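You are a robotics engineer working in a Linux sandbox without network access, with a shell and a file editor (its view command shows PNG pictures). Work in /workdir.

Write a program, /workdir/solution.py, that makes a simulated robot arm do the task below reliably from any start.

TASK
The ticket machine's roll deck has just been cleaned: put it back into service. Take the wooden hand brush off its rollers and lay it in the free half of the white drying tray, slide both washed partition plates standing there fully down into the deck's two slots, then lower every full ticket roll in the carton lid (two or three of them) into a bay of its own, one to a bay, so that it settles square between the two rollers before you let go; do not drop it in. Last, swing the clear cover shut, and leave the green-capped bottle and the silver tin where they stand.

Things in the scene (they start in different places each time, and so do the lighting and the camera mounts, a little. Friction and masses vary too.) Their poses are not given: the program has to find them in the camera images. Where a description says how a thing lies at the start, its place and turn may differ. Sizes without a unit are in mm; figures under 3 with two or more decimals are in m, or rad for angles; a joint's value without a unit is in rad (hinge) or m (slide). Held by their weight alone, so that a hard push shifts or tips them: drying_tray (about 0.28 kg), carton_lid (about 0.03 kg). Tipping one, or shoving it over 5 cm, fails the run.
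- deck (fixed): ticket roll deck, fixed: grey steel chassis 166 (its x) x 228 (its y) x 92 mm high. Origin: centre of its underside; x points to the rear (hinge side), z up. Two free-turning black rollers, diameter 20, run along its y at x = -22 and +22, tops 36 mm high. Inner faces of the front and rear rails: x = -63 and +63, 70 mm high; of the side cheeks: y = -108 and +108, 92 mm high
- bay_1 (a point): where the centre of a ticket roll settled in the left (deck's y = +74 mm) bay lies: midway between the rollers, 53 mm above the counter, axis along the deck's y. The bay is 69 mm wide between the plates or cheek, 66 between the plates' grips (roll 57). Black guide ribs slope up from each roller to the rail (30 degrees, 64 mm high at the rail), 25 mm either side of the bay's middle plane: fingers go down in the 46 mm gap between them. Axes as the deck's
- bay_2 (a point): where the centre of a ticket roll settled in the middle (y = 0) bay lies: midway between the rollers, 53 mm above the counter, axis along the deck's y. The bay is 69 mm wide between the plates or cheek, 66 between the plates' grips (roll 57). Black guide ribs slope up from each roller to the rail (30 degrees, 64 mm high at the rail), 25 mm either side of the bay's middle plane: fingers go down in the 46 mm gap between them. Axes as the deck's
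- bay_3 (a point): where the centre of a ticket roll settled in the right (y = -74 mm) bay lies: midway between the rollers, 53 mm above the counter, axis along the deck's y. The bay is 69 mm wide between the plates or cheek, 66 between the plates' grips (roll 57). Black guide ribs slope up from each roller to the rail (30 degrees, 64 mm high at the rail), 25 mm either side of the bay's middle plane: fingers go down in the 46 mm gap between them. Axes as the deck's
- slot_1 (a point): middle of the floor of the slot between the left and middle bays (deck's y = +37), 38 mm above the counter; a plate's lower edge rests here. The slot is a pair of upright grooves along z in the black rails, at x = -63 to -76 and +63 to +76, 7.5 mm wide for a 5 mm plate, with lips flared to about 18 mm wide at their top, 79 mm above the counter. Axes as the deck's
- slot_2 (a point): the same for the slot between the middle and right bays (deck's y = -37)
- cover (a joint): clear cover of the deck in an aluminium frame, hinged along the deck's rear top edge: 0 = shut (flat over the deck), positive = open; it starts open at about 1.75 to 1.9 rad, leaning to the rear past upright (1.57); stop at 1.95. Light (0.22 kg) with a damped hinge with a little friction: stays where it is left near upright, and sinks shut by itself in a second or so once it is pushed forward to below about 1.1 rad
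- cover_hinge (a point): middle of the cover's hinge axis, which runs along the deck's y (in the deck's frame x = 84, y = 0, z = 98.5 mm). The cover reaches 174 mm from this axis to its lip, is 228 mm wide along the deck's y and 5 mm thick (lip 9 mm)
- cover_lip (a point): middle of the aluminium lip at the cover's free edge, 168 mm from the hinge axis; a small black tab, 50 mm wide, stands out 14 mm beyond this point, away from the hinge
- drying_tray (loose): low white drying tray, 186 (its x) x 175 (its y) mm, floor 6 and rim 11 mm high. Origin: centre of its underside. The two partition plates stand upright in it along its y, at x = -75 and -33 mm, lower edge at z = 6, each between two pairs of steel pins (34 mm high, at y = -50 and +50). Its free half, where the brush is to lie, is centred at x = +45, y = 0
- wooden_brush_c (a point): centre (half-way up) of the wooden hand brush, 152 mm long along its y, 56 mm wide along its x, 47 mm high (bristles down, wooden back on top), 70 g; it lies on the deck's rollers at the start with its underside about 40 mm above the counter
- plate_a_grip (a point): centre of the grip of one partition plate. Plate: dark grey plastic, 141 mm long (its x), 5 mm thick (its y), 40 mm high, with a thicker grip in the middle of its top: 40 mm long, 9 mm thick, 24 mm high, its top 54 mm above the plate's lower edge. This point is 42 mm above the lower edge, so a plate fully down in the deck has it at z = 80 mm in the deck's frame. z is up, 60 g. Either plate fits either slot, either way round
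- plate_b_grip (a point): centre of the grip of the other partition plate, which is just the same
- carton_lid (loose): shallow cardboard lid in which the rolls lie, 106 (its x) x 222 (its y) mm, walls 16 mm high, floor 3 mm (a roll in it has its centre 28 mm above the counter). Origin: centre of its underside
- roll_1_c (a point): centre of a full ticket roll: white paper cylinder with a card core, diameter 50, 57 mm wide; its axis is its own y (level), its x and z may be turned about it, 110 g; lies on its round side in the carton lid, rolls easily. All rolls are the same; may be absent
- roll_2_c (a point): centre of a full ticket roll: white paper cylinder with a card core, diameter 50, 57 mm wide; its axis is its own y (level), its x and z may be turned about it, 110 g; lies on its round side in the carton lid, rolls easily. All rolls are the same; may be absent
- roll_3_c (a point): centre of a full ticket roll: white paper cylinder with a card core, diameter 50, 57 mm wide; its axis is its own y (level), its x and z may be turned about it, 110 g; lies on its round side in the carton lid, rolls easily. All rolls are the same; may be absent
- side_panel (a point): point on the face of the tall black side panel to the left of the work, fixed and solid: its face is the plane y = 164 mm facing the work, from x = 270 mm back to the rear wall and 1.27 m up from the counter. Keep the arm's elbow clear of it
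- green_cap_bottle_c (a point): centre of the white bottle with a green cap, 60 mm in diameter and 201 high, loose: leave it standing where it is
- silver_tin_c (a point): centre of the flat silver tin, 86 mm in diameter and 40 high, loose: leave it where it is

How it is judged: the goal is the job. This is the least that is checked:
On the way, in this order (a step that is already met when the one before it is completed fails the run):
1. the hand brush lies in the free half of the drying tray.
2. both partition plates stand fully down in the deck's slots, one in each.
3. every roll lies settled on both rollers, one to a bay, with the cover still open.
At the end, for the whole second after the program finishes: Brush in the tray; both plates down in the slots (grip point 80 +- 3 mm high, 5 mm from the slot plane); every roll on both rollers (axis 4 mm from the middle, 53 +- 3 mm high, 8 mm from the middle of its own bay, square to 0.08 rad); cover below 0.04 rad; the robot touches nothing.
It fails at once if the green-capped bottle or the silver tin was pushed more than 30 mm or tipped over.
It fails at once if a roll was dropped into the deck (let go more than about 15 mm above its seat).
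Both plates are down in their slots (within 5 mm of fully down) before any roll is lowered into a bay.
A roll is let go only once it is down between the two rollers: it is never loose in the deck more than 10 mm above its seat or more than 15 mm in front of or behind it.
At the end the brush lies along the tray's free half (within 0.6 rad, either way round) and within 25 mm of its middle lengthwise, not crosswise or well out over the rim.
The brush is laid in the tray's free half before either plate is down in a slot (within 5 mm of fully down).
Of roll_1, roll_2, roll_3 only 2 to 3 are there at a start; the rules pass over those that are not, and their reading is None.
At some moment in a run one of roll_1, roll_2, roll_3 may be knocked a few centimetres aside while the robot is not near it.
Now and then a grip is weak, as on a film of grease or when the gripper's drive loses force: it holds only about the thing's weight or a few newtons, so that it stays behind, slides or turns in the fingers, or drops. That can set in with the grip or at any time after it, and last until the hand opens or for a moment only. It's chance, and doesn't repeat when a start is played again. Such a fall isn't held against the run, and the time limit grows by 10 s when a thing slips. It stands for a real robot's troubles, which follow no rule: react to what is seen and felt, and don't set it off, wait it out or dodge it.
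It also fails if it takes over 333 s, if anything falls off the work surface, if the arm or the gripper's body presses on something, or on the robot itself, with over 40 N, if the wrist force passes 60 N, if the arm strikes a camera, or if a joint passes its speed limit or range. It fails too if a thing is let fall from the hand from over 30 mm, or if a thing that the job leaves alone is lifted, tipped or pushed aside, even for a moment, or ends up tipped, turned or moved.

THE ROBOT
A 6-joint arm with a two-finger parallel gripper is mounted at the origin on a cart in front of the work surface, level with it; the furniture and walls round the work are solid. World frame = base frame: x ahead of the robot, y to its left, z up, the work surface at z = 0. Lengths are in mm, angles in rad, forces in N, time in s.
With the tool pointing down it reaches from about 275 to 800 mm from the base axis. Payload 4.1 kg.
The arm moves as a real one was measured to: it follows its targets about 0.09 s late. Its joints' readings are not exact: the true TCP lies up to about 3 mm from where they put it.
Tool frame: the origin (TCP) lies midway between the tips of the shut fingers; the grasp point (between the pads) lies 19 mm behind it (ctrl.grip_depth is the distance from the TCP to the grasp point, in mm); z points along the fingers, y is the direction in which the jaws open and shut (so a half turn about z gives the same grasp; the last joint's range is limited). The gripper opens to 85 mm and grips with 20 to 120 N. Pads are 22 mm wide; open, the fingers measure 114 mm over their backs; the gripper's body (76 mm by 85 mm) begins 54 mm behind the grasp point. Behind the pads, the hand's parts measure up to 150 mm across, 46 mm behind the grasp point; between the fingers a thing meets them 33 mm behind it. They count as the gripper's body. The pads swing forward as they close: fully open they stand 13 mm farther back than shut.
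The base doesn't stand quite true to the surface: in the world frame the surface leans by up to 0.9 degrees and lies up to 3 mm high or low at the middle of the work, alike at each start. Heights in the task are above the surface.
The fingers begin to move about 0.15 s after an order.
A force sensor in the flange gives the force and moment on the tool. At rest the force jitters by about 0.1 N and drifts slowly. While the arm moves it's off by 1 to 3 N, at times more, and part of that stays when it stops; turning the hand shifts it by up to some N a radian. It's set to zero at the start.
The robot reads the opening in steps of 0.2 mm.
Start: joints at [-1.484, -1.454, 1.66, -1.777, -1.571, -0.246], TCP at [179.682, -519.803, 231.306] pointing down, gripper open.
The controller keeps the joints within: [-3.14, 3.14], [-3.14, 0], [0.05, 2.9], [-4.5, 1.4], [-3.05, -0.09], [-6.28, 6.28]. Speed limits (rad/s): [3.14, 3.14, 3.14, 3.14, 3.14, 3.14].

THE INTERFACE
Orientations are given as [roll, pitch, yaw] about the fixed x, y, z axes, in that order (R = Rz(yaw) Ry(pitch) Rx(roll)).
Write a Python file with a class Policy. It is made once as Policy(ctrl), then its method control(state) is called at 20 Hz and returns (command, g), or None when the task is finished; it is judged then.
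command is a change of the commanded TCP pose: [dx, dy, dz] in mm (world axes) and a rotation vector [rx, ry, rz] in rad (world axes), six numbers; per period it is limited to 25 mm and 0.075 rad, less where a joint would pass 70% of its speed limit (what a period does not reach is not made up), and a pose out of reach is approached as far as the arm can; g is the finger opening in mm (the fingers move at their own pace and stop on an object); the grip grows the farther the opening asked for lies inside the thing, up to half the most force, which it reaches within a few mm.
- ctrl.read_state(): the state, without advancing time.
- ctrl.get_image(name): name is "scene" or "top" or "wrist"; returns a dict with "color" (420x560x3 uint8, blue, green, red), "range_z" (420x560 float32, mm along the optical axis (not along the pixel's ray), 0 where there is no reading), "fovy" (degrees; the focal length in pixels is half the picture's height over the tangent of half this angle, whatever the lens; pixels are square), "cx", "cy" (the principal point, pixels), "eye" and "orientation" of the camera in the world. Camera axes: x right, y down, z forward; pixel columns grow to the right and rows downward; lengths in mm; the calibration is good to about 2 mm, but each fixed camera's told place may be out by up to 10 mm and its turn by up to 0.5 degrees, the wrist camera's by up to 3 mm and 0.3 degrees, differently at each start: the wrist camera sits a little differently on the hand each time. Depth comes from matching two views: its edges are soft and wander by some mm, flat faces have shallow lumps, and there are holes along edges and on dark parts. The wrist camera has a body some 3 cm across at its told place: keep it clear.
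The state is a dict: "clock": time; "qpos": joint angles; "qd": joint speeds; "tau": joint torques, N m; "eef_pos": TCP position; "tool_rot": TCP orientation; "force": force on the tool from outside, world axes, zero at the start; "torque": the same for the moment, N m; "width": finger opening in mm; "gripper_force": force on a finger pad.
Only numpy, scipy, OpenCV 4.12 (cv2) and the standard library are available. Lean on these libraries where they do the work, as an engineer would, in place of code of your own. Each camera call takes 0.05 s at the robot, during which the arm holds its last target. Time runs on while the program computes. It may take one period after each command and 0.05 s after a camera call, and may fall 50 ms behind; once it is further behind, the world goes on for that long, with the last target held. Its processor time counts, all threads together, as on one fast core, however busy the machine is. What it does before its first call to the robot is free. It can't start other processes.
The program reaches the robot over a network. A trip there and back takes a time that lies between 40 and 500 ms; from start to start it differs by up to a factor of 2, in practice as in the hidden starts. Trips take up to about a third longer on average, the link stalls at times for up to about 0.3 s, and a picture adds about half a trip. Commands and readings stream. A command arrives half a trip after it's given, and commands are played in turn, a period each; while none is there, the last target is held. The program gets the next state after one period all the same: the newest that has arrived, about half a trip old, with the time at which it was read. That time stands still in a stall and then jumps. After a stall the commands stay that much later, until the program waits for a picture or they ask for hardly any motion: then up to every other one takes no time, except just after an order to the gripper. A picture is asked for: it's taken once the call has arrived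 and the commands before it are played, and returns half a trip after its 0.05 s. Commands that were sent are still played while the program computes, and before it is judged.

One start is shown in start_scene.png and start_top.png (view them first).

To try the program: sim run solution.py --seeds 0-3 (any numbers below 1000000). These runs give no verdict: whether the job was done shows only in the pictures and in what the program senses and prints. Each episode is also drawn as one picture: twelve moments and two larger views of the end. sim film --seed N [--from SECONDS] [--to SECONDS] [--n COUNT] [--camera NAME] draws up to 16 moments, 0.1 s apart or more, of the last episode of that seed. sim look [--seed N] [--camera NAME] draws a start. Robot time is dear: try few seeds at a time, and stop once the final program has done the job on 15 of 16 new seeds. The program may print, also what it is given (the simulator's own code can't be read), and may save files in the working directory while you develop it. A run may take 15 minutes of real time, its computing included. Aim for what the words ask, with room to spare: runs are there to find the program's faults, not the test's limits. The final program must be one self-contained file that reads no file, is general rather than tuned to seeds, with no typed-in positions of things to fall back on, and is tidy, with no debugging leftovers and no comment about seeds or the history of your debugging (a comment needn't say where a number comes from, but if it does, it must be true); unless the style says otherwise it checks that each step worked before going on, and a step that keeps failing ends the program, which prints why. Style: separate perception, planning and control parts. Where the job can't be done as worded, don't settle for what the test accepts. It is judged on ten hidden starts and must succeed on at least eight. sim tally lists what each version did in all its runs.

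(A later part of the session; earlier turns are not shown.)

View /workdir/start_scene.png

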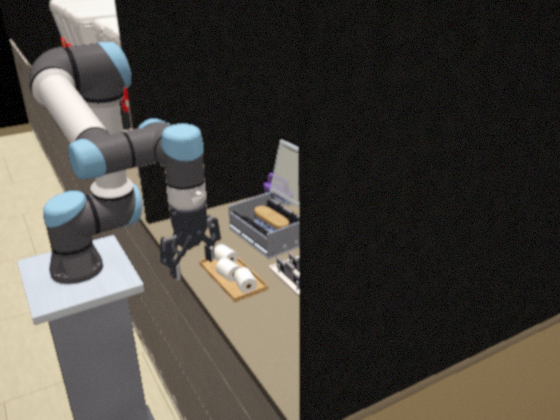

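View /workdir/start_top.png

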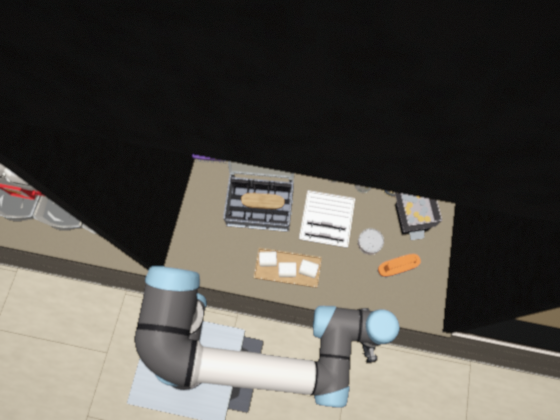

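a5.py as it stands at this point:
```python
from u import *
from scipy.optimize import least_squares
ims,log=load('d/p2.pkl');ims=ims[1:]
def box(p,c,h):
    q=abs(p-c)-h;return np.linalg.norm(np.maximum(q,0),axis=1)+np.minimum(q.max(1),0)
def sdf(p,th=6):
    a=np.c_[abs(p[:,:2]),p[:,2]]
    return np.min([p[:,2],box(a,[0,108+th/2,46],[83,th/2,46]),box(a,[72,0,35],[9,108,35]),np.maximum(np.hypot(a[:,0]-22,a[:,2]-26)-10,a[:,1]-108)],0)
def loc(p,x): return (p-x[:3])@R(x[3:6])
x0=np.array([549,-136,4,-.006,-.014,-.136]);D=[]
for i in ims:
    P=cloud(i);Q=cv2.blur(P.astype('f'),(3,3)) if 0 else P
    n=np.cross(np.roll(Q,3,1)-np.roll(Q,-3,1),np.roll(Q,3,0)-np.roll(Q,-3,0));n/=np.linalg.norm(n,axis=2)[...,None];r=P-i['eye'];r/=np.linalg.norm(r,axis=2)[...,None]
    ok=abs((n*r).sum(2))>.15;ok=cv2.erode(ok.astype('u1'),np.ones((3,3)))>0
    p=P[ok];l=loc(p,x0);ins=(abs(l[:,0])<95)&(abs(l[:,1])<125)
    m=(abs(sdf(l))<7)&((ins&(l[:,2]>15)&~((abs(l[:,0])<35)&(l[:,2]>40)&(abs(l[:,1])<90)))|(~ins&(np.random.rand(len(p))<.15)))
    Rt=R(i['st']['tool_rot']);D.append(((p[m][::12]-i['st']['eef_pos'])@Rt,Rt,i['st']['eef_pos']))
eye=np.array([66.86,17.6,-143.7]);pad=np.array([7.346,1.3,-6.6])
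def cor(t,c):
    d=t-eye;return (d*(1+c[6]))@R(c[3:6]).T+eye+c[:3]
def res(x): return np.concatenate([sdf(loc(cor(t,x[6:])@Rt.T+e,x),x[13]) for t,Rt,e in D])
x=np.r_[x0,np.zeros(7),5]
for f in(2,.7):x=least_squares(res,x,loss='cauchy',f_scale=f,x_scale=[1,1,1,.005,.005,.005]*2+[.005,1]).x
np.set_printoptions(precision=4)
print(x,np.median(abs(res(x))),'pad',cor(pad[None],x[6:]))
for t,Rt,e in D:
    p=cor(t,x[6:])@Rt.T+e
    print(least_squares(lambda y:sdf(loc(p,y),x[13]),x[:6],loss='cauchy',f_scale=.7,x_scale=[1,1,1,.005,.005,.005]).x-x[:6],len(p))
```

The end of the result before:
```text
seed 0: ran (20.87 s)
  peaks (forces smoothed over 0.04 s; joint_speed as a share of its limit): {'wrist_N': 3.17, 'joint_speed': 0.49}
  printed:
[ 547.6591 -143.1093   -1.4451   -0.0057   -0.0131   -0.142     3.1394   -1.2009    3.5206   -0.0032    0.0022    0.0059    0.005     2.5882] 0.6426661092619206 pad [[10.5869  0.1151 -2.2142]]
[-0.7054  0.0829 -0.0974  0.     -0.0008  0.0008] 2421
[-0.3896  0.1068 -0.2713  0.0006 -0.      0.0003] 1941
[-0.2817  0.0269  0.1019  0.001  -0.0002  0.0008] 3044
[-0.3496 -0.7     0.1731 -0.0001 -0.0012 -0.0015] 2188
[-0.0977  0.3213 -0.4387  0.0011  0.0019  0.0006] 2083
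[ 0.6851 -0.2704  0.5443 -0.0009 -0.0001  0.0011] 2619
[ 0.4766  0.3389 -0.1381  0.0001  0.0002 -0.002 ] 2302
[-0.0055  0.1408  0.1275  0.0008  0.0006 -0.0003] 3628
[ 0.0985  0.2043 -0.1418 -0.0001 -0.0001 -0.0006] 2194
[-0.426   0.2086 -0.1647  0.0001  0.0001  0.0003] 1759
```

```bash
cd /workdir; python3 - <<'E'
s=open('a5.py').read()
s=s[:s.index('def cor')]+'''
Rc=R([-0.276,0.001,1.5705])
def cor(t,c):
    d=(t-eye)@Rc;u=d[:,:2]/d[:,2:];z=d[:,2:]*(1+c[6])+c[9]*(d[:,2:]/400)**2;u=u*(1+c[7]+c[8]*(u**2).sum(1)[:,None])
    return (np.c_[u*z,z]@Rc.T)@R(c[3:6]).T+eye+c[:3]
def sd2(p,cam,th):
    a=np.c_[abs(p[:,:2]),p[:,2]];out=(np.sign(p[:,1])*cam[1]>110)
    ch=np.where(out,box(a,[0,108+th-6,40],[83,6,52]),box(a,[0,116,40],[83,8,52]))
    return np.min([p[:,2],ch,box(a,[72,0,35],[9,108,35]),np.maximum(np.hypot(a[:,0]-22,a[:,2]-26)-10,a[:,1]-108)],0)
def one(d,y,c,th):
    t,Rt,e=d;return sd2(loc(cor(t,c)@Rt.T+e,y),loc(eye@Rt.T+e,y),th)
np.set_printoptions(precision=4)
for use in([0,0,0,0],[1,0,0,0],[0,1,0,0],[1,1,0,0],[1,1,1,1],[1,1,1,0]):
  M=np.r_[np.ones(6),use]
  def res(x): return np.r_[np.concatenate([one(d,x,x[6:16]*M,x[16]) for d in D]),x[6:16]*(1-M)]
  x=np.r_[547.6,-142,2,x0[3:],np.zeros(10),5]
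  for f in(2,.7):r=least_squares(res,x,loss='cauchy',f_scale=f,x_scale=[1,1,1,.005,.005,.005]*2+[.005,.005,.02,1,1]);x=r.x
  print(use,x,'\\n  ',r.cost,np.median(abs(res(x))),'pad',cor(pad[None],x[6:]),cor(pad[None]-[0,0,33],x[6:]))
for d in D:
    print(least_squares(lambda y:one(d,y,x[6:],x[16]),x[:6],loss='cauchy',f_scale=.7,x_scale=[1,1,1,.005,.005,.005]).x-x[:6])
'''
s=s.replace('[549,-136,4,','[549,-142,4,')
open('a6.py','w').write(s)
E
python3 a6.py
```

```text
[0, 0, 0, 0] [ 547.3942 -141.6712    1.3772   -0.0052   -0.0124   -0.1434    3.0462   -0.9833    2.4442   -0.0031    0.0026    0.0076    0.        0.        0.
    0.        5.9653] 
   5467.028448126953 0.5858639404679182 pad [[10.8717  0.2907 -3.9518]] [[ 10.7865   0.1884 -36.9515]]
[1, 0, 0, 0] [ 547.3981 -141.6687    1.3608   -0.0052   -0.0124   -0.1434    3.0234   -0.9897    2.5083   -0.0031    0.0026    0.0076   -0.0001    0.        0.
    0.        5.9395] 
   5466.793495489975 0.5857043487528972 pad [[10.858   0.2879 -3.9044]] [[ 10.7724   0.1855 -36.8999]]
[0, 1, 0, 0] [ 547.4344 -141.6592    1.2113   -0.0052   -0.0123   -0.1433    3.0751   -1.0435    2.6506   -0.0031    0.0024    0.0073   -0.       -0.0016    0.
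    0.        5.7014] 
   5441.044283176363 0.581104448202467 pad [[10.8966  0.2684 -3.7503]] [[ 10.8326   0.1671 -36.7462]]
[1, 1, 0, 0] [ 547.4339 -141.6879    1.2948   -0.0056   -0.0127   -0.1432    3.4921   -1.0143    1.8326   -0.003     0.0018    0.0073    0.0021   -0.0036   -0.
    0.        5.7894] 
   5412.322094473959 0.5733983552148539 pad [[11.1501  0.2853 -4.296 ]] [[ 11.1213   0.1867 -37.3579]]
[1, 1, 1, 1] [ 547.429  -141.6972    1.2947   -0.0056   -0.0128   -0.1432    3.412    -0.9927    2.0381   -0.0029    0.0019    0.0074    0.001    -0.0035    0.0036
    0.2524    5.7847] 
   5411.488556139283 0.5763333242814639 pad [[11.1275  0.312  -4.2223]] [[ 11.0936   0.2121 -37.2598]]
[1, 1, 1, 0] [ 547.4306 -141.6954    1.2805   -0.0056   -0.0127   -0.1432    3.4736   -0.9984    1.8428   -0.0029    0.0019    0.0073    0.0021   -0.0041    0.003
    0.        5.781 ] 
   5411.628129209601 0.5756377147127624 pad [[11.1427  0.3035 -4.2828]] [[ 11.1116   0.2031 -37.345 ]]
[ 0.2115 -0.1924  0.0728 -0.0002 -0.0005  0.0013]
[-0.1503  0.1312 -0.0585 -0.     -0.0002 -0.0005]
[-0.0243 -0.0213 -0.0634  0.0002 -0.0004  0.0014]
[ 0.025  -0.0845 -0.0207 -0.0012 -0.0007 -0.001 ]
[-0.0714  0.3662 -0.3623  0.0023  0.0009  0.0002]
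[ 0.0608 -0.194   0.402  -0.0008  0.0007  0.001 ]
[ 0.1945  0.0551  0.0156  0.0001  0.0006 -0.0035]
[-0.3204  0.1076 -0.1037  0.0007  0.0002  0.    ]
[-0.0783  0.0505 -0.0203  0.      0.0004 -0.0002]
[ 0.2944 -0.2068  0.0454 -0.0005 -0.0001 -0.0008]
```

```bash
cd /workdir; cat > solution.py <<'E'
"""Puts the ticket machine's roll deck back into service.

Parts: perception (pictures to poses), planning (poses to hand paths), control
(hand paths to commands) and the job, which runs the steps and checks each.
Poses are 4x4 matrices in mm. Unless noted they are in the counter frame: the
robot's base frame, levelled so that the counter is the plane z = 0.
"""
import itertools
from dataclasses import dataclass

import cv2
import numpy as np
from scipy.optimize import least_squares
from scipy.spatial.transform import Rotation

PERIOD = 0.05
OPEN = 85.0
PAD_EDGE = np.array([11.0, 0.0, -4.3])  # lower edge of the shut pads' side face, tool frame
PANEL_Y = 164.0
WORKSPACE = np.array([[250.0, -800.0], [850.0, PANEL_Y]])

DECK_SIZE, TRAY_SIZE, LID_SIZE = (166, 228), (186, 175), (106, 222)
DECK_HEIGHT = 92.0
BAY_Y, BAY_Z = (74.0, 0.0, -74.0), 53.2
SLOT_Y, SLOT_Z = (37.0, -37.0), 38.0
HINGE_X, HINGE_Z, COVER_REACH = 84.0, 98.5, 174.0
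TRAY_FLOOR, TRAY_FREE_X, TRAY_PLATE_X = 6.0, 45.0, (-75.0, -33.0)
ROLL_RADIUS = 25.0

HIGH_Z, VIEW_Z, CLOSE_Z = 310.0, 250.0, 150.0  # TCP heights for pictures; HIGH_Z clears the open cover


@dataclass(frozen=True)
class Kind:
    """A kind of thing to carry. Its frame is at the middle of its top, x along it, z up."""
    name: str
    length: float
    width: float         # between the fingers
    height: float
    bite: float          # how far below its top the fingertips reach
    opening: float       # finger opening to go round it
    crest: float         # half the width of the strip that is its top
    handle: float = 0.0  # length of a raised middle part
    shoulder: float = 0.0  # how far the rest lies below that part

    def top(self, x):
        """Height of the top along the thing; NaN beyond its ends."""
        z = np.where(np.abs(x) <= self.handle / 2, 0.0, -self.shoulder)
        return np.where(np.abs(x) <= self.length / 2, z, np.nan)


BRUSH = Kind("brush", 152, 56, 47, bite=24, opening=68, crest=10)
PLATE = Kind("plate", 141, 9, 54, bite=30, opening=21, crest=3, handle=40, shoulder=14)
ROLL = Kind("roll", 57, 50, 50, bite=34.5, opening=62, crest=4)


class Fault(Exception):
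    """A step did not work; it may be tried again."""


# ---------------------------------------------------------------- geometry

def pose(x=0.0, y=0.0, z=0.0, roll=0.0, pitch=0.0, yaw=0.0):
    matrix = np.eye(4)
    matrix[:3, :3] = Rotation.from_euler("xyz", [roll, pitch, yaw]).as_matrix()
    matrix[:3, 3] = x, y, z
    return matrix


FLIP = pose(roll=np.pi)  # turns a z-up frame into that of a hand pointing down
inverse = np.linalg.inv


def coords(frame):
    return np.r_[frame[:3, 3], Rotation.from_matrix(frame[:3, :3]).as_euler("xyz")]


def to_local(frame, points):
    return (points - frame[:3, 3]) @ frame[:3, :3]


def to_world(frame, points):
    return np.asarray(points) @ frame[:3, :3].T + frame[:3, 3]


def frame_along(origin, axis):
    """The frame with x along the axis and y level."""
    return pose(*origin, 0.0, -np.arctan2(axis[2], np.hypot(*axis[:2])), np.arctan2(axis[1], axis[0]))


def deviation(goal, actual):
    """Offset of a thing in its goal's frame, and the angle between their x axes, either way round."""
    return to_local(goal, actual[:3, 3]), np.arccos(min(1.0, abs(goal[:3, 0] @ actual[:3, 0])))


def box_distance(points, centre, half):
    over = np.abs(points - centre) - half
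    return np.linalg.norm(np.maximum(over, 0), axis=-1) + np.minimum(over.max(-1), 0)


def thinned(points, count):
    return points[::max(1, len(points) // count)]


# ---------------------------------------------------------------- perception

def told_pose(image):
    return pose(*image["eye"], *image["orientation"])


class View:
    """A picture as points, normals and colours, in the frame that the camera's pose is given in."""

    def __init__(self, image, camera):
        self.camera = camera
        depth = cv2.medianBlur(image["range_z"], 5)
        depth[depth <= 0] = np.nan
        rows, cols = np.indices(depth.shape)
        self.focal = depth.shape[0] / 2 / np.tan(np.radians(image["fovy"]) / 2)
        self.centre = np.array([image["cx"], image["cy"]])
        rays = np.dstack([(cols - image["cx"]) / self.focal, (rows - image["cy"]) / self.focal,
                          np.ones(depth.shape)])
        rays = cv2.transform(rays.astype(np.float32), camera[:3, :3])
        self.points = rays * depth[..., None] + camera[:3, 3].astype(np.float32)
        self.z = self.points[..., 2]
        normals = np.cross(cv2.Sobel(self.points, -1, 0, 1, ksize=7), cv2.Sobel(self.points, -1, 1, 0, ksize=7))
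        self.normals = normals / (np.linalg.norm(normals, axis=2, keepdims=True) + 1e-9)
        # Depth smeared across an edge forms a false surface that lies along the rays.
        self.solid = (self.normals * rays).sum(2) < -0.15
        self.colour = cv2.blur(image["color"], (3, 3)).astype(np.float32) + 1
        self.value = self.colour.max(2)
        self.saturation = 1 - self.colour.min(2) / self.value
        self.redness = self.colour[..., 2] / self.colour[..., 1]

    def brightness_at(self, points):
        seen = to_local(self.camera, points)
        pixels = (seen[..., :2] / seen[..., 2:] * self.focal + self.centre).astype(np.float32)
        return cv2.remap(self.value, pixels, None, cv2.INTER_LINEAR)

    def in_workspace(self):
        return np.all((self.points[..., :2] > WORKSPACE[0]) & (self.points[..., :2] < WORKSPACE[1]), axis=2)


def blobs(mask, least):
    """The connected parts of a mask that have at least so many pixels."""
    mask = cv2.morphologyEx(mask.astype(np.uint8), cv2.MORPH_OPEN, np.ones((5, 5), np.uint8))
    count, labels, stats, _ = cv2.connectedComponentsWithStats(mask)
    return [labels == k for k in range(1, count) if stats[k, cv2.CC_STAT_AREA] >= least]


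def find_pad_edge(view):
    """Where a view in the tool frame shows PAD_EDGE: the end of the dark seam between the shut pads."""
    face = view.points[(np.abs(view.points[..., 1]) < 4) & (np.abs(view.z + 23) < 9)]
    if len(face) < 50:
        raise Fault("the wrist camera does not show the finger pads")
    x = np.median(face[:, 0])
    zs, ys = np.arange(-32, 8, 0.2), np.arange(-12, 12, 0.1)
    grid_y, grid_z = np.meshgrid(ys, zs)
    grey = view.brightness_at(np.dstack([np.full_like(grid_y, x), grid_y, grid_z]))
    grey = cv2.blur(grey, (31, 1))
    seam = np.minimum(grey[:, :-70], grey[:, 70:]) - grey[:, 35:-35]
    strength = seam[zs < -14].mean(0)
    column = strength.argmax()
    beyond = zs[(zs > -14) & (seam[:, column] < strength[column] / 2)]
    if strength[column] < 8 or not len(beyond):
        raise Fault("the seam between the finger pads is not visible")
    return np.array([x, ys[column + 35], beyond[0]])


def levelling(on_counter):
    """The base-to-counter transform, from a frame (in the base frame) that lies flat on the counter."""
    normal = on_counter[:3, 2]
    level = pose(z=-normal @ on_counter[:3, 3])
    level[:3, :3] = Rotation.from_rotvec(np.cross(normal, [0, 0, 1])).as_matrix()
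    return level


def find_counter(view):
    points = thinned(view.points[view.in_workspace() & (np.abs(view.z) < 45)], 3000).astype(float)
    fit = least_squares(lambda p: to_local(pose(0, 0, *p), points)[:, 2], [np.median(points[:, 2]), 0, 0],
                        loss="cauchy", f_scale=3, x_scale=[1, 0.002, 0.002])
    return pose(0, 0, *fit.x)


def find_rectangle(points, size, name, cell, rim=None):
    """The pose of the rectangle (or of its rim alone) that the points fill best, seen from above."""
    shape = np.ceil((WORKSPACE[1] - WORKSPACE[0]) / cell).astype(int)
    filled = np.histogram2d(points[:, 0], points[:, 1], shape, np.c_[WORKSPACE[0], WORKSPACE[0] + shape * cell])[0]
    reach = int((np.hypot(*size) / 2 + 20) / cell)
    filled = np.pad(filled > 0, reach).astype(np.float32)
    grid = np.stack(np.mgrid[-reach:reach + 1, -reach:reach + 1], -1) * cell
    best, found = 0.15, None
    for yaw in np.arange(-0.6, 0.61, 0.03):
        edge = box_distance(grid @ pose(yaw=yaw)[:2, :2], 0, np.divide(size, 2))
        inside = (edge < 0) & (edge > -(rim or np.inf))
        template = (inside - 0.5 * ((edge > 0) & (edge < 12))) / inside.sum()
        _, score, _, (col, row) = cv2.minMaxLoc(cv2.matchTemplate(filled, template.astype(np.float32), cv2.TM_CCORR))
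        if score > best:
            best, found = score, pose(*(WORKSPACE[0] + (np.array([row, col]) + 0.5) * cell), yaw=yaw)
    if found is None:
        raise Fault(f"the {name} is not to be seen")
    return found


def find_tray(view, cell):
    bare = view.in_workspace() & (np.abs(view.z) < 3)
    white = ((view.value > 1.15 * np.median(view.value[bare]))
             & (view.saturation < 0.7 * np.median(view.saturation[bare])) & (np.abs(view.z) < 25))
    return find_rectangle(view.points[white], TRAY_SIZE, "drying tray", cell)


def find_layout(image):
    """From the top camera: the levelling and the rough poses of the deck, the tray and the carton lid."""
    level = levelling(find_counter(View(image, told_pose(image))))
    view = View(image, level @ told_pose(image))
    bare = view.in_workspace() & (np.abs(view.z) < 3)
    cardboard = (view.redness > 1.06 * np.median(view.redness[bare])) & (np.abs(view.z) < 25)
    deck = find_rectangle(view.points[(view.z > 22) & (view.z < 110)], DECK_SIZE, "deck", 6)
    return level, deck, find_tray(view, 6), find_rectangle(view.points[cardboard], LID_SIZE, "carton lid", 6)


def deck_distance(points):
    """Distance, in the deck's frame, from the counter and the faces seen from above the deck's inside."""
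    folded = np.c_[np.abs(points[:, :2]), points[:, 2]]
    rollers = np.maximum(np.hypot(folded[:, 0] - 22, folded[:, 2] - 26) - 10, folded[:, 1] - 108)
    cheeks = box_distance(folded, [0, 118, 0], [83, 10, DECK_HEIGHT])
    rails = box_distance(folded, [72, 0, 0], [9, 108, 70])
    return np.min([points[:, 2], rollers, cheeks, rails], axis=0)


def find_deck(view):
    walls = view.solid & (view.z > 60) & (view.z < 100)
    return find_rectangle(view.points[walls], (160, 224), "deck", 2, rim=16)


def swivel(angles):
    """A small turn of the tool frame about PAD_EDGE."""
    return pose(*PAD_EDGE, *angles) @ pose(*-PAD_EDGE)


def fit_deck(sights, deck):
    """The deck's exact pose and the camera's swivel, from (view, hand pose) pairs at different yaws."""
    clouds = []
    for view, hand in sights:
        points = thinned(view.points[view.solid], 40000)
        local = to_local(deck, points)
        near = np.abs(deck_distance(local)) < 9
        outside = box_distance(local[:, :2], 0, np.divide(DECK_SIZE, 2))
        brush = (np.abs(local[:, 0]) < 55) & (np.abs(local[:, 1]) < 101) & (local[:, 2] > 40)
        chassis = points[near & (outside < 3) & (local[:, 2] > 20) & ~brush]
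        if len(chassis) < 300:
            raise Fault("too little of the deck is in view")
        clouds.append((hand, to_local(hand, np.r_[thinned(chassis, 2000), thinned(points[near & (outside > 20)], 800)])))

    def misfit(p):
        return np.concatenate([deck_distance(to_world(inverse(pose(*p[:6])) @ hand @ swivel(p[6:]), cloud))
                               for hand, cloud in clouds])

    p = np.r_[coords(deck), 0, 0]
    for scale in (3.0, 0.7):
        p = least_squares(misfit, p, loss="cauchy", f_scale=scale, x_scale=[1] * 3 + [0.005] * 5, max_nfev=20).x
    if np.median(np.abs(misfit(p))) > 1.2:
        raise Fault("the deck's shape does not fit what is seen")
    return pose(*p[:6]), swivel(p[6:])


def find_cover_angle(view, deck):
    local = to_local(deck, view.points[view.solid & (view.z < 262)])
    forward, up = HINGE_X - local[:, 0], local[:, 2] - HINGE_Z
    angles = np.arctan2(up, forward)[(np.abs(local[:, 1]) < 100) & (np.abs(np.hypot(forward, up) - 105) < 55)]
    counts, edges = np.histogram(angles, np.arange(-0.06, 2.1, 0.04))
    if counts.max() < 300:
        raise Fault("the cover is not to be seen")
    return float(np.median(angles[np.abs(angles - edges[counts.argmax()] - 0.02) < 0.06]))


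def fit_top(view, kind, guess, span, band, rise=25.0):
    """The pose of a thing from the outline of its top, or None if it is not about where guessed.

    Uses what lies within `span` along the guess's x, `band` either side and `rise` above it.
    """
    points = to_local(guess, view.points[view.solid])
    points = points[(np.abs(points[:, 1]) < band) & (points[:, 2] > -kind.shoulder - 24) & (points[:, 2] < rise)]
    xs = np.arange(*span, 1.5)
    ys, zs = np.full((2, len(xs)), np.nan)
    for k, x in enumerate(xs):
        cut = points[np.abs(points[:, 0] - x) < 0.75]
        if len(cut) > 1:
            _, ys[k], zs[k] = cut[cut[:, 2] > cut[:, 2].max() - 1.5].mean(0)
    seen = np.isfinite(zs)
    pitches = np.arange(-0.5, 0.505, 0.01)[:, None]
    best, found = 0.35 * seen.sum(), None
    for shift in np.arange(-20, 20.1, 0.5):
        top = kind.top(xs - shift)
        both = seen & np.isfinite(top)
        if both.sum() < 10:
            continue
        heights = (zs - top)[both] + np.tan(pitches) * (xs[both] - shift)
        level = np.median(heights, axis=1)
        error = np.minimum(((heights - level[:, None]) / 3) ** 2, 1)
        k = error.sum(1).argmin()
        overhang = np.isnan(top) & (np.abs(zs + kind.shoulder + np.tan(pitches[k]) * (xs - shift) - level[k]) < 4)
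        cost = error[k].sum() + overhang.sum() + 0.5 * (np.isfinite(top) & ~seen).sum() + 0.002 * abs(shift)
        if cost < best:
            best, found = cost, (shift, level[k], pitches[k, 0], np.flatnonzero(both)[error[k] < 1])
    if found is None:
        return None
    shift, level, pitch, good = found
    slope, side = np.polyfit(xs[good] - shift, ys[good], 1)
    return guess @ pose(shift, side, level, 0, pitch, np.arctan(slope))


def find_held(view, kind, expected):
    """The pose of the thing in the fingers, which leave it free only to slide and turn between them."""
    found = fit_top(view, kind, expected, (15 if kind is PLATE else 0, kind.length / 2 + 12), kind.crest, rise=12)
    if found is None:
        return None
    x, _, z, _, pitch, _ = coords(inverse(expected) @ found)
    return expected @ pose(x=x, z=z, pitch=pitch if abs(pitch) > 0.025 else 0.0)


def find_brushes(view):
    """Poses of what looks like the brush's wooden back."""
    wood = ((view.saturation > 0.22) & (view.redness > 1.06) & (view.redness < 1.42)
            & (view.z > 22) & (view.z < 170) & (view.normals[..., 2] > 0.6))
    found = []
    for blob in blobs(wood, 800):
        points = view.points[blob].astype(float)
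        frame = frame_along(points.mean(0), np.linalg.eigh(np.cov(points.T))[1][:, 2])
        low, high = np.percentile(to_local(frame, points), [0.3, 99.7], axis=0)
        if 115 < high[0] - low[0] < 165 and 10 < high[1] - low[1] < 65:
            found.append(frame @ pose(*(low + high)[:2] / 2))
    return found


def fit_cylinder(points, normals):
    """The axis frame of the best roll-sized cylinder among the points, and which points lie on it."""
    votes = thinned(points - ROLL_RADIUS * normals, 400)
    first, second = votes[np.random.default_rng(0).integers(len(votes), size=(2, 80))]
    axes = (second - first) / (np.linalg.norm(second - first, axis=1, keepdims=True) + 1e-9)
    support = (np.linalg.norm(np.cross(votes - first[:, None], axes[:, None]), axis=2) < 4).sum(1)
    k = (support * (np.linalg.norm(second - first, axis=1) > 15)).argmax()
    start = frame_along((first[k] + second[k]) / 2, axes[k])

    def frame(p):
        return start @ pose(0, p[0], p[1], 0, p[2], p[3])

    def misfit(p, cloud):
        return np.linalg.norm(to_local(frame(p), cloud)[:, 1:], axis=1) - ROLL_RADIUS

    p = least_squares(misfit, np.zeros(4), args=(thinned(points, 700),), loss="cauchy", f_scale=0.6,
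                      x_scale=[1, 1, 0.03, 0.03], max_nfev=20).x
    return frame_along(frame(p)[:3, 3], frame(p)[:3, 0]), np.abs(misfit(p, points)) < 1.3


def paper_blobs(view):
    return blobs((view.saturation < 0.22) & (view.value > 80) & (view.z > 25) & (view.z < 160)
                 & (view.normals[..., 2] > 0.45) & view.solid, 500)


def find_rolls(view):
    """Poses of the rolls that lie on their round side."""
    found = []
    for blob in paper_blobs(view):
        points, normals = view.points[blob].astype(float), view.normals[blob]
        while len(points) > 500:
            axis, on = fit_cylinder(points, normals)
            local = to_local(axis, points)
            # Slices of a roll show both its flanks; those of a neighbour that grazes the cylinder do not.
            edges = np.arange(-200, 200, 3.0)
            flanks = [np.histogram(local[on & (side * local[:, 1] > 9), 0], edges)[0] for side in (-1, 1)]
            whole = np.flatnonzero((np.minimum(*flanks) > 3)
                                   & (np.histogram(local[on, 0], edges)[0] > 0.7 * np.histogram(local[:, 0], edges)[0]))
            run = max(np.split(whole, np.flatnonzero(np.diff(whole) > 1) + 1), key=len)
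            if len(run) < 13:
                break
            within = (local[:, 0] > edges[run[0]] - 2) & (local[:, 0] < edges[run[-1] + 1] + 2)
            low, high = np.percentile(local[on & within, 0], [1, 99])
            count = max(1, round((high - low) / ROLL.length))
            found += [axis @ pose(x=(low + high) / 2 + (k - (count - 1) / 2) * ROLL.length, z=ROLL_RADIUS)
                      for k in range(count)]
            points, normals = points[~within], normals[~within]
    return found


class WristCamera:
    """Takes wrist pictures and keeps the correction of the camera's told place on the hand."""

    def __init__(self, ctrl, hand):
        """The hand, whose pose in the base frame is given, must be at rest with its fingers shut."""
        self.ctrl = ctrl
        image = ctrl.get_image("wrist")
        self.told_mount = inverse(hand) @ told_pose(image)
        self.mount = pose(*PAD_EDGE - find_pad_edge(View(image, self.told_mount))) @ self.told_mount

    def view(self, level):
        image = self.ctrl.get_image("wrist")
        return View(image, level @ told_pose(image) @ inverse(self.told_mount) @ self.mount)


# ---------------------------------------------------------------- planning

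USUAL_YAW = -2.1  # hand yaws round this keep the camera away from the cover and the side panel


def tip_setback(opening):
    """How far the fingertips stand behind the TCP: they swing on 57 mm links."""
    return 56.7 - np.sqrt(57 ** 2 - (opening / 2 - 5.9) ** 2)


def usual_way_round(frame):
    """Of a thing's two equal frames, the one that gives the hand its usual yaw."""
    return frame if np.cos(coords(frame)[5] - USUAL_YAW) > 0 else frame @ pose(yaw=np.pi)


def at_height(frame, z):
    return pose(z=z - frame[2, 3]) @ frame


def crosswise(frame):
    return frame @ pose(yaw=-np.pi / 2)


def viewpoint(frame, z):
    """The upright hand over a frame's origin, with the camera towards the frame's x."""
    return pose(frame[0, 3], min(frame[1, 3], PANEL_Y - 60), z, yaw=coords(frame)[5]) @ FLIP


def brush_goal(tray):
    return crosswise(tray @ pose(x=TRAY_FREE_X, z=TRAY_FLOOR + BRUSH.height))


def plate_stands(tray):
    return [crosswise(tray @ pose(x=x, z=TRAY_FLOOR + PLATE.height)) for x in TRAY_PLATE_X]


def plate_goals(deck):
    return [deck @ pose(y=y, z=SLOT_Z + PLATE.height, yaw=np.pi) for y in SLOT_Y]


def roll_goals(deck):
    return [crosswise(deck @ pose(y=y, z=BAY_Z + ROLL_RADIUS)) for y in BAY_Y]


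def in_place(kind, goal, actual):
    if actual is None:
        return False
    limits, turn = {BRUSH: ((15, 14, 12), 0.3), PLATE: ((8, 3.5, 2.2), 0.04), ROLL: ((6, 3, 2.5), 0.06)}[kind]
    offset, angle = deviation(goal, actual)
    return bool(np.all(np.abs(offset) < limits) and angle < turn)


def count_in_hand(points, opening):
    """How many points (tool frame) lie where the fingers, the hand or its camera pass on the way in."""
    x, y, back = np.abs(points[:, 0]), np.abs(points[:, 1]), -points[:, 2]
    up = back - tip_setback(opening)
    fingers = (x < 13) & (up > -1) & (y > opening / 2 - 1) & (y < opening / 2 + np.where(up < 8, 10, 19))
    links = (x < 21) & (back > 44) & (y < np.interp(back, [44, 65], [opening / 2 + 22, min(75, opening / 2 + 42)]))
    body = (x < 42) & (back > 68) & (y < 72)
    camera = (np.hypot(points[:, 0] - 67, points[:, 1] - 18) < 28) & (back > 118)
    return int((fingers | links | body | camera).sum())


def plan_grasp(view, kind, thing):
    """The hand pose and opening that take the thing nearest to its middle without meeting anything."""
    points = view.points[view.solid & (view.z < view.camera[2, 3] - 150)]
    points = points[np.linalg.norm(points[:, :2] - thing[:2, 3], axis=1) < 130]
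    options = itertools.product((0, 4), (0, 0.15, -0.15) if kind is ROLL else (0,), (0, 7, -7, 14, -14), (0, 4))
    best, found = 60, None
    for shallower, lean, shift, narrower in options:
        centre = thing @ pose(x=shift, z=-kind.height / 2, roll=lean)
        hand = centre @ pose(z=kind.height / 2 - kind.bite + shallower - tip_setback(kind.width)) @ FLIP
        hits = count_in_hand(to_local(hand, points), kind.opening - narrower)
        if hits < best and 280 < np.hypot(*hand[:2, 3]) < 820 and hand[1, 3] < PANEL_Y - 45:
            best, found = hits, (hand, kind.opening - narrower, centre @ pose(x=-shift, z=kind.height / 2))
            if hits < 8:
                break
    if found is None:
        raise Fault(f"there is no room for the fingers round the {kind.name}")
    return found


def plan_route(start, goal, deck, least_z):
    """Hand poses that go up, across (round the open cover's right edge) and down."""
    z = max(start[2, 3], goal[2, 3], least_z)
    route = [at_height(start, z), at_height(goal, z), goal]
    line = to_local(deck, np.linspace(start[:3, 3], goal[:3, 3], 30))
    passes_cover = np.any((line[:, 0] > 10) & (line[:, 1] > -210) & (line[:, 1] < -80))
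    if passes_cover and line[:, 1].min() < -150 < line[:, 1].max() and z < HIGH_Z:
        corner = to_world(deck, [0, max(-220, line[:, 1].min()), z])
        before, after = (np.linalg.norm(end[:2, 3] - corner[:2]) for end in (start, goal))
        angles = (hand_coords(start)[3:] * after + hand_coords(goal)[3:] * before) / (before + after)
        route.insert(1, pose(*corner, *angles) @ FLIP)
    return route


def plan_cover_sweep(deck, angle):
    """Poses of the shut fingers: down behind the cover's lip, then forward until it sinks by itself.

    They work on the cover's right half, which keeps the elbow away from the side panel.
    """
    def fingertips(radius, turn, behind):
        return deck @ pose(HINGE_X - radius * np.cos(turn) + behind, -75, HINGE_Z + radius * np.sin(turn),
                           yaw=np.pi) @ FLIP

    entry = pose(z=-24) @ fingertips(COVER_REACH, angle, 30)
    return [at_height(entry, HIGH_Z), entry] + [fingertips(150, turn, 14) for turn in np.linspace(angle, 0.7, 12)[1:]]


def plan_search(deck):
    """Viewpoints that between them cover the counter within reach."""
    return [viewpoint(crosswise(pose(deck[0, 3] - 40, y)), HIGH_Z + 20) for y in np.arange(PANEL_Y - 150, -650, -200)]


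def hand_coords(hand):
    """Position, lean and yaw of the hand, free of jumps over the yaws in use."""
    values = coords(hand @ FLIP)
    values[5] = (values[5] - USUAL_YAW + np.pi) % (2 * np.pi) + USUAL_YAW - np.pi
    return values


def plan_trajectory(hands, speed):
    """One hand pose a period along the given ones, with smooth starts, corners and stops."""
    knots = np.array([hand_coords(hand) for hand in hands])
    steps = np.diff(knots, axis=0)
    durations = np.maximum(np.linalg.norm(steps[:, :3], axis=1) / speed, np.linalg.norm(steps[:, 3:], axis=1) / 1.1)
    times = np.r_[0, np.cumsum(durations + 1e-6)]
    window = np.hanning(11)[1:-1]
    ticks = np.arange(1 - len(window), np.ceil(times[-1] / PERIOD) + len(window)) * PERIOD
    columns = [np.convolve(np.interp(ticks, times, column), window / window.sum(), "valid") for column in knots.T]
    return [pose(*row) @ FLIP for row in np.transpose(columns)[1:]]


# ---------------------------------------------------------------- control

class Arm:
    """Motions as generators that yield one command a period."""

    def __init__(self, state):
        self.state = state
        self.level = np.eye(4)  # base frame to counter frame
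        self.commanded = self.measured_in_base()
        self.opening = OPEN
        self.held_width = None
        self.stale = 0

    def sense(self, state):
        self.stale = self.stale + 1 if state["clock"] <= self.state["clock"] else 0
        self.state = state

    def measured_in_base(self):
        return pose(*self.state["eef_pos"], *self.state["tool_rot"])

    @property
    def measured(self):
        return self.level @ self.measured_in_base()

    @property
    def hand(self):
        return self.level @ self.commanded

    @property
    def force(self):
        return self.level[:3, :3] @ self.state["force"]

    def holding(self):
        return self.held_width is not None and self.state["width"] > self.held_width - 7

    def step(self, hand=None):
        target = self.commanded if hand is None else inverse(self.level) @ hand
        turn = Rotation.from_matrix(target[:3, :3] @ self.commanded[:3, :3].T).as_rotvec()
        command = np.r_[target[:3, 3] - self.commanded[:3, 3], turn]
        self.commanded = target
        yield command, self.opening

    def wait(self, seconds):
        for _ in range(round(seconds / PERIOD)):
            yield from self.step()

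    def settle(self):
        for _ in range(40):
            if np.linalg.norm(self.measured[:3, 3] - self.hand[:3, 3]) < 0.5 and np.abs(self.state["qd"]).max() < 0.02:
                return
            yield from self.step()
        if np.linalg.norm(self.measured[:3, 3] - self.hand[:3, 3]) > 3:
            self.commanded = self.measured_in_base()
            raise Fault("the arm did not reach its target")

    def move(self, hands, speed=260.0, limit=25.0):
        """Follows the poses; backs off and raises a fault on a bump, and stops if the load is lost."""
        bias, trail, loaded = self.force, [self.hand], self.holding()
        for hand in plan_trajectory([self.hand] + hands, speed):
            yield from self.step(hand)
            trail.append(hand)
            if np.linalg.norm(self.force - bias) > limit:
                for earlier in trail[:-16:-1]:
                    yield from self.step(earlier)
                raise Fault("the hand met something in its way")
            if loaded and not self.holding():
                raise Fault("the load slipped out of the fingers")
        yield from self.settle()

    def feel_down(self, expected_z, overrun=4.0, touch=6.0):
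        """Lowers the hand, slowest round the expected height. Returns the force that stopped it, or None."""
        bias = self.force
        idle = 0
        while idle < 8:
            force = self.force - bias
            if force[2] > touch or np.linalg.norm(force[:2]) > 2 * touch:
                yield from self.step(at_height(self.hand, self.measured[2, 3]))
                yield from self.wait(0.4)
                return force
            gap = self.hand[2, 3] - expected_z
            idle += gap <= -overrun and not self.stale
            speed = 0.0 if gap <= -overrun or self.stale > 1 else np.clip(2.5 * gap, 3.5, 18.0)
            yield from self.step(pose(z=-speed * PERIOD) @ self.hand)
        return None

    def set_fingers(self, opening):
        """Orders an opening and waits until the fingers have reached it or stopped on something."""
        self.opening = opening
        widths = []
        while len(widths) < 50 and abs(self.state["width"] - opening) > 0.6:
            yield from self.step()
            if not self.stale:
                widths.append(self.state["width"])
            if len(widths) > 6 and np.ptp(widths[-4:]) < 0.3 and widths[-1] > opening and self.state["gripper_force"] > 5:
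                return

    def grip(self, width):
        yield from self.set_fingers(max(0.0, width - 18))
        if abs(self.state["width"] - width) > max(5.0, 0.22 * width):
            raise Fault(f"the fingers closed to {self.state['width']:.0f} mm, not {width:.0f} mm")
        self.held_width = self.state["width"]

    def release(self, opening):
        self.held_width = None
        yield from self.set_fingers(opening)


# ---------------------------------------------------------------- the job

@dataclass
class Load:
    """What the hand has taken."""
    kind: Kind
    source: np.ndarray   # where the thing lay
    in_hand: np.ndarray  # its pose in the tool frame
    opening: float

    def hand_for(self, thing):
        return thing @ inverse(self.in_hand)


def nearest(frames, place):
    return min(frames, key=lambda frame: np.linalg.norm(frame[:2, 3] - place[:2, 3]), default=None)


class Job:
    """The steps of the task. Each looks first, acts, and looks again to check its work."""

    def __init__(self, ctrl, arm):
        self.ctrl, self.arm = ctrl, arm
        self.camera = self.deck = self.tray = self.lid = self.load = None
        self.roll_count = 0

    def report(self, text):
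        print(f"{self.arm.state['clock']:5.1f} s: {text}")

    def run(self):
        try:
            yield from self.attempt("finding the work", self.survey)
            yield from self.attempt("laying the brush in the tray", self.move_brush)
            for number, goal in enumerate(plate_goals(self.deck), 1):
                yield from self.attempt(f"fitting plate {number}", self.fit_plate, goal)
            for number in range(1, len(BAY_Y) + 1):
                if number <= max(2, self.roll_count):
                    yield from self.attempt(f"loading roll {number}", self.load_rolls, number)
            yield from self.attempt("shutting the cover", self.shut_cover)
            self.report("the job is done")
        except Fault as fault:
            self.report(f"stopped: {fault}")

    def attempt(self, name, step, *args, tries=5):
        for _ in range(tries):
            try:
                yield from step(*args)
                self.report(f"{name}: done")
                return
            except Fault as fault:
                reason = str(fault)
                self.report(f"{name}: {reason}")
                yield from self.free_hand()
        raise Fault(f"{name} keeps failing: {reason}")

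    # Moves that the steps share.

    def travel(self, hand, least_z=CLOSE_Z, speed=260.0):
        yield from self.arm.move(plan_route(self.arm.hand, hand, self.deck, least_z), speed)

    def look(self, hand):
        self.arm.opening = OPEN
        yield from self.travel(hand)
        return self.camera.view(self.arm.level)

    def search(self, finder, places, name):
        """Looks over the places and then over the whole counter until the finder returns something."""
        for hand in [viewpoint(crosswise(place), VIEW_Z) for place in places] + plan_search(self.deck):
            found = finder((yield from self.look(hand)))
            if found:
                return found
        raise Fault(f"no {name} is to be found")

    def close_look(self, finder, thing, name):
        view = yield from self.look(viewpoint(usual_way_round(thing), max(CLOSE_Z, thing[2, 3] + 100)))
        found = nearest(finder(view), thing)
        if found is None:
            raise Fault(f"the {name} is no longer where it was seen")
        return view, found

    def check_load(self):
        """Measures how the load sits in the fingers. Returns whether it has stayed put."""
        load = self.load
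        expected = self.arm.hand @ load.in_hand
        seen = find_held(self.camera.view(self.arm.level), load.kind, expected)
        if seen is None:
            raise Fault(f"the {load.kind.name} is not properly in the fingers")
        load.in_hand = inverse(self.arm.hand) @ seen
        offset, angle = deviation(expected, seen)
        return abs(offset[0]) < 6 and abs(offset[2]) < 3.5 and angle < 0.1

    def pick(self, view, kind, thing):
        hand, opening, thing = plan_grasp(view, kind, usual_way_round(thing))
        self.arm.opening = opening
        yield from self.travel(hand @ pose(z=-kind.bite - 15), least_z=0.0, speed=160.0)
        yield from self.arm.set_fingers(opening)
        yield from self.arm.move([hand], speed=40.0, limit=12.0)
        self.load = Load(kind, thing, inverse(hand) @ thing, opening)
        yield from self.arm.grip(kind.width)
        yield from self.arm.move([pose(z=15) @ hand], speed=60.0)
        if not self.check_load():
            raise Fault(f"the {kind.name} slid in the fingers as it was lifted")

    def carry(self, goal, clearance):
        """Takes the load over the deck's walls to just above its goal."""
        above = self.load.hand_for(at_height(goal, DECK_HEIGHT + 22 + self.load.kind.height))
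        yield from self.travel(pose(z=clearance) @ self.load.hand_for(goal), above[2, 3], speed=200.0)
        if not self.check_load():
            self.report(f"the {self.load.kind.name} shifted in the fingers on the way")
        yield from self.arm.move([pose(z=clearance) @ self.load.hand_for(goal)], speed=60.0)

    def seat(self, goal, tolerance):
        """Lowers the load until it bears on its seat, giving way to what pushes it aside, and lets go."""
        seat_z = self.load.hand_for(goal)[2, 3]
        for _ in range(8):
            force = yield from self.arm.feel_down(seat_z)
            gap = self.arm.hand[2, 3] - seat_z
            if gap < tolerance:
                yield from self.let_go()
                return
            aside = force[:2] / max(np.linalg.norm(force[:2]), 3.0)
            yield from self.arm.move([pose(*aside, 1.5) @ self.arm.hand], speed=20.0, limit=50.0)
            self.check_load()
            seat_z = self.load.hand_for(goal)[2, 3]
        raise Fault(f"the {self.load.kind.name} sticks {gap:.0f} mm above its seat")

    def let_go(self):
        opening, self.load = self.load.opening, None
        yield from self.arm.release(opening)
        yield from self.rise()

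    def rise(self):
        if self.arm.hand[2, 3] < CLOSE_Z - 1:
            clear = self.arm.hand @ pose(z=-40)
            yield from self.arm.move([clear, at_height(clear, max(CLOSE_Z, clear[2, 3]))], speed=130.0, limit=40.0)

    def free_hand(self):
        """After a fault: sets down what is still held where it came from, and lifts the hand clear."""
        try:
            if self.arm.holding():
                hand = self.load.hand_for(self.load.source)
                if np.linalg.norm(hand[:2, 3] - self.arm.hand[:2, 3]) > 25:
                    yield from self.travel(pose(z=40) @ hand, speed=200.0)
                yield from self.arm.feel_down(hand[2, 3])
        except Fault as fault:
            self.report(f"putting it back: {fault}")
            if self.arm.holding():
                yield from self.arm.feel_down(self.load.kind.height - self.load.kind.bite)
        yield from self.let_go() if self.load else self.rise()

    # The steps.

    def survey(self):
        arm = self.arm
        if self.camera is None:
            arm.level, self.deck, self.tray, self.lid = find_layout(self.ctrl.get_image("top"))
            yield from arm.set_fingers(0.0)
            yield from arm.wait(0.2)
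            self.camera = WristCamera(self.ctrl, arm.measured_in_base())
        view = yield from self.look(viewpoint(crosswise(self.deck), HIGH_Z))
        arm.level = levelling(find_counter(view)) @ arm.level
        self.deck = find_deck(self.camera.view(arm.level))
        sights = []
        for frame in (self.deck @ pose(x=15, y=-18, yaw=np.pi), crosswise(self.deck)):
            view = yield from self.look(viewpoint(frame, VIEW_Z + 20))
            sights.append((view, arm.hand))
        deck, correction = fit_deck(sights, self.deck)
        self.camera.mount = correction @ self.camera.mount
        arm.level, self.deck = levelling(deck) @ arm.level, levelling(deck) @ deck
        yield from self.look_at_tray()

    def look_at_tray(self):
        view = yield from self.look(viewpoint(crosswise(self.tray @ pose(x=-20)), VIEW_Z))
        self.tray = find_tray(view, 2)
        return view

    def move_brush(self):
        goal = brush_goal(self.tray)
        brush = nearest((yield from self.search(find_brushes, [self.deck, self.tray], "brush")), self.deck)
        if in_place(BRUSH, goal, brush):
            return
        view, brush = yield from self.close_look(find_brushes, brush, "brush")
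        yield from self.pick(view, BRUSH, brush)
        yield from self.carry(goal, clearance=20)
        yield from self.seat(goal, tolerance=12)
        view = yield from self.look_at_tray()
        if not in_place(BRUSH, brush_goal(self.tray), nearest(find_brushes(view), goal)):
            raise Fault("the brush does not lie in the tray's free half")

    def look_at_slot(self, goal):
        view = yield from self.look(viewpoint(goal @ pose(x=-5, y=18), CLOSE_Z + 50))
        return view, fit_top(view, PLATE, goal, (-55, 56), 7, rise=50)

    def fit_plate(self, goal):
        plate = None
        if self.slot_tried is goal:
            view, plate = yield from self.look_at_slot(goal)
            if in_place(PLATE, goal, plate):
                return
        self.slot_tried = goal
        for stand in plate_stands(self.tray):
            if plate is None:
                view = yield from self.look(viewpoint(stand @ pose(y=18), CLOSE_Z + 20))
                plate = fit_top(view, PLATE, stand, (-62, 80), 12)
        if plate is None:
            raise Fault("no upright plate is in the tray or the slot")
        yield from self.pick(view, PLATE, plate)
        yield from self.carry(goal, clearance=52)
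        yield from self.seat(goal, tolerance=2)
        _, plate = yield from self.look_at_slot(goal)
        if not in_place(PLATE, goal, plate):
            raise Fault("the plate is not fully down in its slot")

    slot_tried = None

    def stray_rolls(self, view):
        goals = roll_goals(self.deck)
        return [roll for roll in find_rolls(view) if not in_place(ROLL, nearest(goals, roll), roll)]

    def look_at_bays(self):
        """Notes which bays hold a settled roll."""
        view = yield from self.look(viewpoint(crosswise(self.deck @ pose(y=-15)), VIEW_Z))
        rolls = find_rolls(view)
        self.filled = [in_place(ROLL, goal, nearest(rolls, goal)) for goal in roll_goals(self.deck)]

    filled = (False, False, False)

    def load_rolls(self, number):
        """Loads rolls until so many lie settled in the deck."""
        places = [self.lid, self.deck]
        if self.filled is None:
            yield from self.look_at_bays()
            places.reverse()
        while sum(self.filled) < number:
            filled, self.filled = self.filled, None
            rolls = yield from self.search(self.stray_rolls, places, "roll")
            self.roll_count = min(len(BAY_Y), max(self.roll_count, number, sum(filled) + len(rolls)))
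            # The left bay, next to the side panel, is used only if it is needed.
            free = [goal for goal, full in zip(roll_goals(self.deck), filled) if not full]
            goal = free[sum(filled) - self.roll_count]
            view, roll = yield from self.close_look(self.stray_rolls, nearest(rolls, self.deck), "roll")
            yield from self.pick(view, ROLL, roll)
            yield from self.carry(goal, clearance=45)
            yield from self.seat(goal, tolerance=2.5)
            yield from self.look_at_bays()
            if sum(self.filled) <= sum(filled):
                raise Fault("the roll has not settled between the rollers")

    def shut_cover(self):
        over_deck = viewpoint(self.deck @ pose(x=40, y=-40, yaw=np.pi), HIGH_Z)
        angle = find_cover_angle((yield from self.look(over_deck)), self.deck)
        if angle > 0.9:
            above, entry, *sweep = plan_cover_sweep(self.deck, angle)
            self.arm.opening = 0.0
            yield from self.travel(above)
            yield from self.arm.set_fingers(0.0)
            yield from self.arm.move([entry], speed=50.0, limit=12.0)
            yield from self.arm.move(sweep, speed=70.0, limit=18.0)
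            yield from self.travel(over_deck)
        yield from self.arm.wait(1.5)
        angle = find_cover_angle((yield from self.look(over_deck)), self.deck)
        if angle > 0.05:
            raise Fault(f"the cover still stands open at {angle:.2f} rad")


class Policy:
    def __init__(self, ctrl):
        self.arm = Arm(ctrl.read_state())
        self.commands = Job(ctrl, self.arm).run()

    def control(self, state):
        self.arm.sense(state)
        return next(self.commands, None)
E
cat > t1.py <<'E'
import glob,time,pickle,numpy as np
from solution import *
np.set_printoptions(precision=3,suppress=True,linewidth=170)
ld=lambda f:pickle.load(open(f,'rb'))
c=lambda f:None if f is None else coords(f)
for f in sorted(glob.glob('d/t_*')):
    o=ld(f);t=time.process_time();L,d,tr,l=find_layout(o['top']);t=time.process_time()-t
    h=pose(*o['st']['eef_pos'],*o['st']['tool_rot']);tm=inverse(h)@told_pose(o['wrist']);pe=find_pad_edge(View(o['wrist'],tm))
    print(f[4:11],*[coords(x)[[0,1,5]] for x in(d,tr,l)],pe,round(t,2))
    if '1696.79' in f: K=(L,tm,pose(*PAD_EDGE-pe)@tm)
L,tm,m=K
V=lambda i:View(i,L@told_pose(i)@inverse(tm)@m)
H=lambda i:L@told_pose(i)@inverse(tm)
ims=ld('d/p2.pkl')[0]
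t=time.process_time();v=V(ims[2]);print('view',time.process_time()-t)
L=levelling(find_counter(v))@L
d=find_deck(V(ims[2]));print(c(d),time.process_time()-t)
d,s=fit_deck([(V(ims[k]),H(ims[k])) for k in(2,7)],d);print(c(inverse(L)@d),c(s),time.process_time()-t)
m=s@m;L=levelling(d)@L;d=levelling(d)@d
for k in(2,3,7):print([c(b) for b in find_brushes(V(ims[k]))],find_cover_angle(V(ims[k]),d))
v=V(ims[3]);print(c(plan_grasp(v,BRUSH,usual_way_round(find_brushes(v)[0]))[0]))
ims=ld('d/p1.pkl')[0]
for k in(1,2,3):
    v=V(ims[k]);t=time.process_time();r=find_rolls(v);print(time.process_time()-t,*[c(x) for x in r],sep='\n')
v=V(ims[1])
for r in find_rolls(v):g=plan_grasp(v,ROLL,usual_way_round(r));print(c(g[0]),g[1])
v=V(ims[2]);tr=find_tray(v,2);print(c(tr))
for s in plate_stands(pose(550,-365,yaw=.12)):t=time.process_time();print(c(fit_top(v,PLATE,s,(-62,30),14)),time.process_time()-t)
E
python3 t1.py
```

```text
1683.95 [439.   -35.    -0.18] [ 607.   -317.     -0.06] [ 457.   -353.     -0.15] [ 9.342  0.3   -3.2  ] 0.22
1685.72 [553.    13.    -0.09] [ 565.   -407.     -0.09] [ 349.   -311.     -0.21] [ 8.722 -0.6   -6.6  ] 0.22
1688.54 [ 547.   -125.     -0.18] [ 565.   -341.      0.06] [ 355.   -401.     -0.09] [ 6.458  1.1   -4.2  ] 0.22
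1689.14 [541.    13.     0.15] [ 535.   -269.     -0.06] [ 343.   -305.     -0.03] [ 7.811 -1.7   -6.8  ] 0.21
1696.79 [ 553.   -149.     -0.15] [ 565.   -377.      0.09] [ 355.   -323.     -0.15] [ 7.396  1.3   -6.8  ] 0.21
1711.33 [421.   -65.    -0.12] [ 631.   -287.     -0.09] [ 433.   -389.     -0.03] [ 8.32 -0.7  -7.  ] 0.21
1716.31 [505.   -17.     0.09] [ 565.   -359.     -0.09] [ 397.   -329.      0.03] [10.92  1.   -4.  ] 0.32
1716.56 [499.   -89.    -0.03] [ 583.   -401.     -0.09] [ 403.   -395.     -0.06] [ 8.737  1.2   -7.6  ] 0.3
1716.66 [439.    13.    -0.03] [ 577. -377.    0.] [ 421.   -353.      0.06] [ 9.143  0.4   -6.8  ] 0.23
1717.10 [547.   -41.    -0.09] [ 559.   -335.      0.06] [ 367.   -311.     -0.06] [ 9.238  1.6   -7.   ] 0.22
1720.31 [433.     1.    -0.15] [ 613.   -311.      0.06] [ 433.   -299.      0.09] [ 7.423 -1.4   -5.   ] 0.29
1722.45 [469.   -59.    -0.15] [ 619. -323.    0.] [ 373.   -365.     -0.09] [ 6.771  0.8   -5.   ] 0.31
view 0.0740243060000001
[ 549.   -143.      0.      0.      0.     -0.12] 0.4405119900000001
[ 547.432 -141.689    1.46    -0.004   -0.012   -0.136] [ 0.012  0.015  0.031 -0.003  0.003  0.   ] 1.1101122640000005
[array([ 546.817, -139.569,   85.603,    0.   ,   -0.001,   -1.686])] 1.8574280130083394
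[array([ 546.583, -139.207,   85.349,    0.   ,   -0.001,   -1.689])] 1.8468037947316662
[array([ 546.145, -138.637,   85.519,    0.   ,    0.   ,   -1.688])] 1.8547142916645951
[ 546.581 -139.225   57.19    -3.142   -0.001   -1.689]
0.12442123300000141
[ 357.13  -394.996   53.182    0.       0.003    1.455]
[ 362.039 -323.504   52.962    0.       0.001    1.314]
[ 358.652 -250.659   52.806    0.       0.001    1.528]
0.05865804399999952
0.03285189900000063
[ 359.862 -250.08    52.776   -0.      -0.       1.52 ]
[ 357.117 -395.111   15.686   -3.142   -0.003   -1.686] 62
[ 362.028 -323.546   15.467   -3.142   -0.001   -1.828] 62
[ 358.65  -250.715   15.311   -3.142   -0.001   -1.614] 62
[ 561.   -359.      0.      0.      0.      0.12]
[ 487.665 -383.092   59.671    0.      -0.01    -1.475] 0.09788188899999994
[ 529.097 -379.607   59.855    0.      -0.01    -1.478] 0.1285294239999999
```

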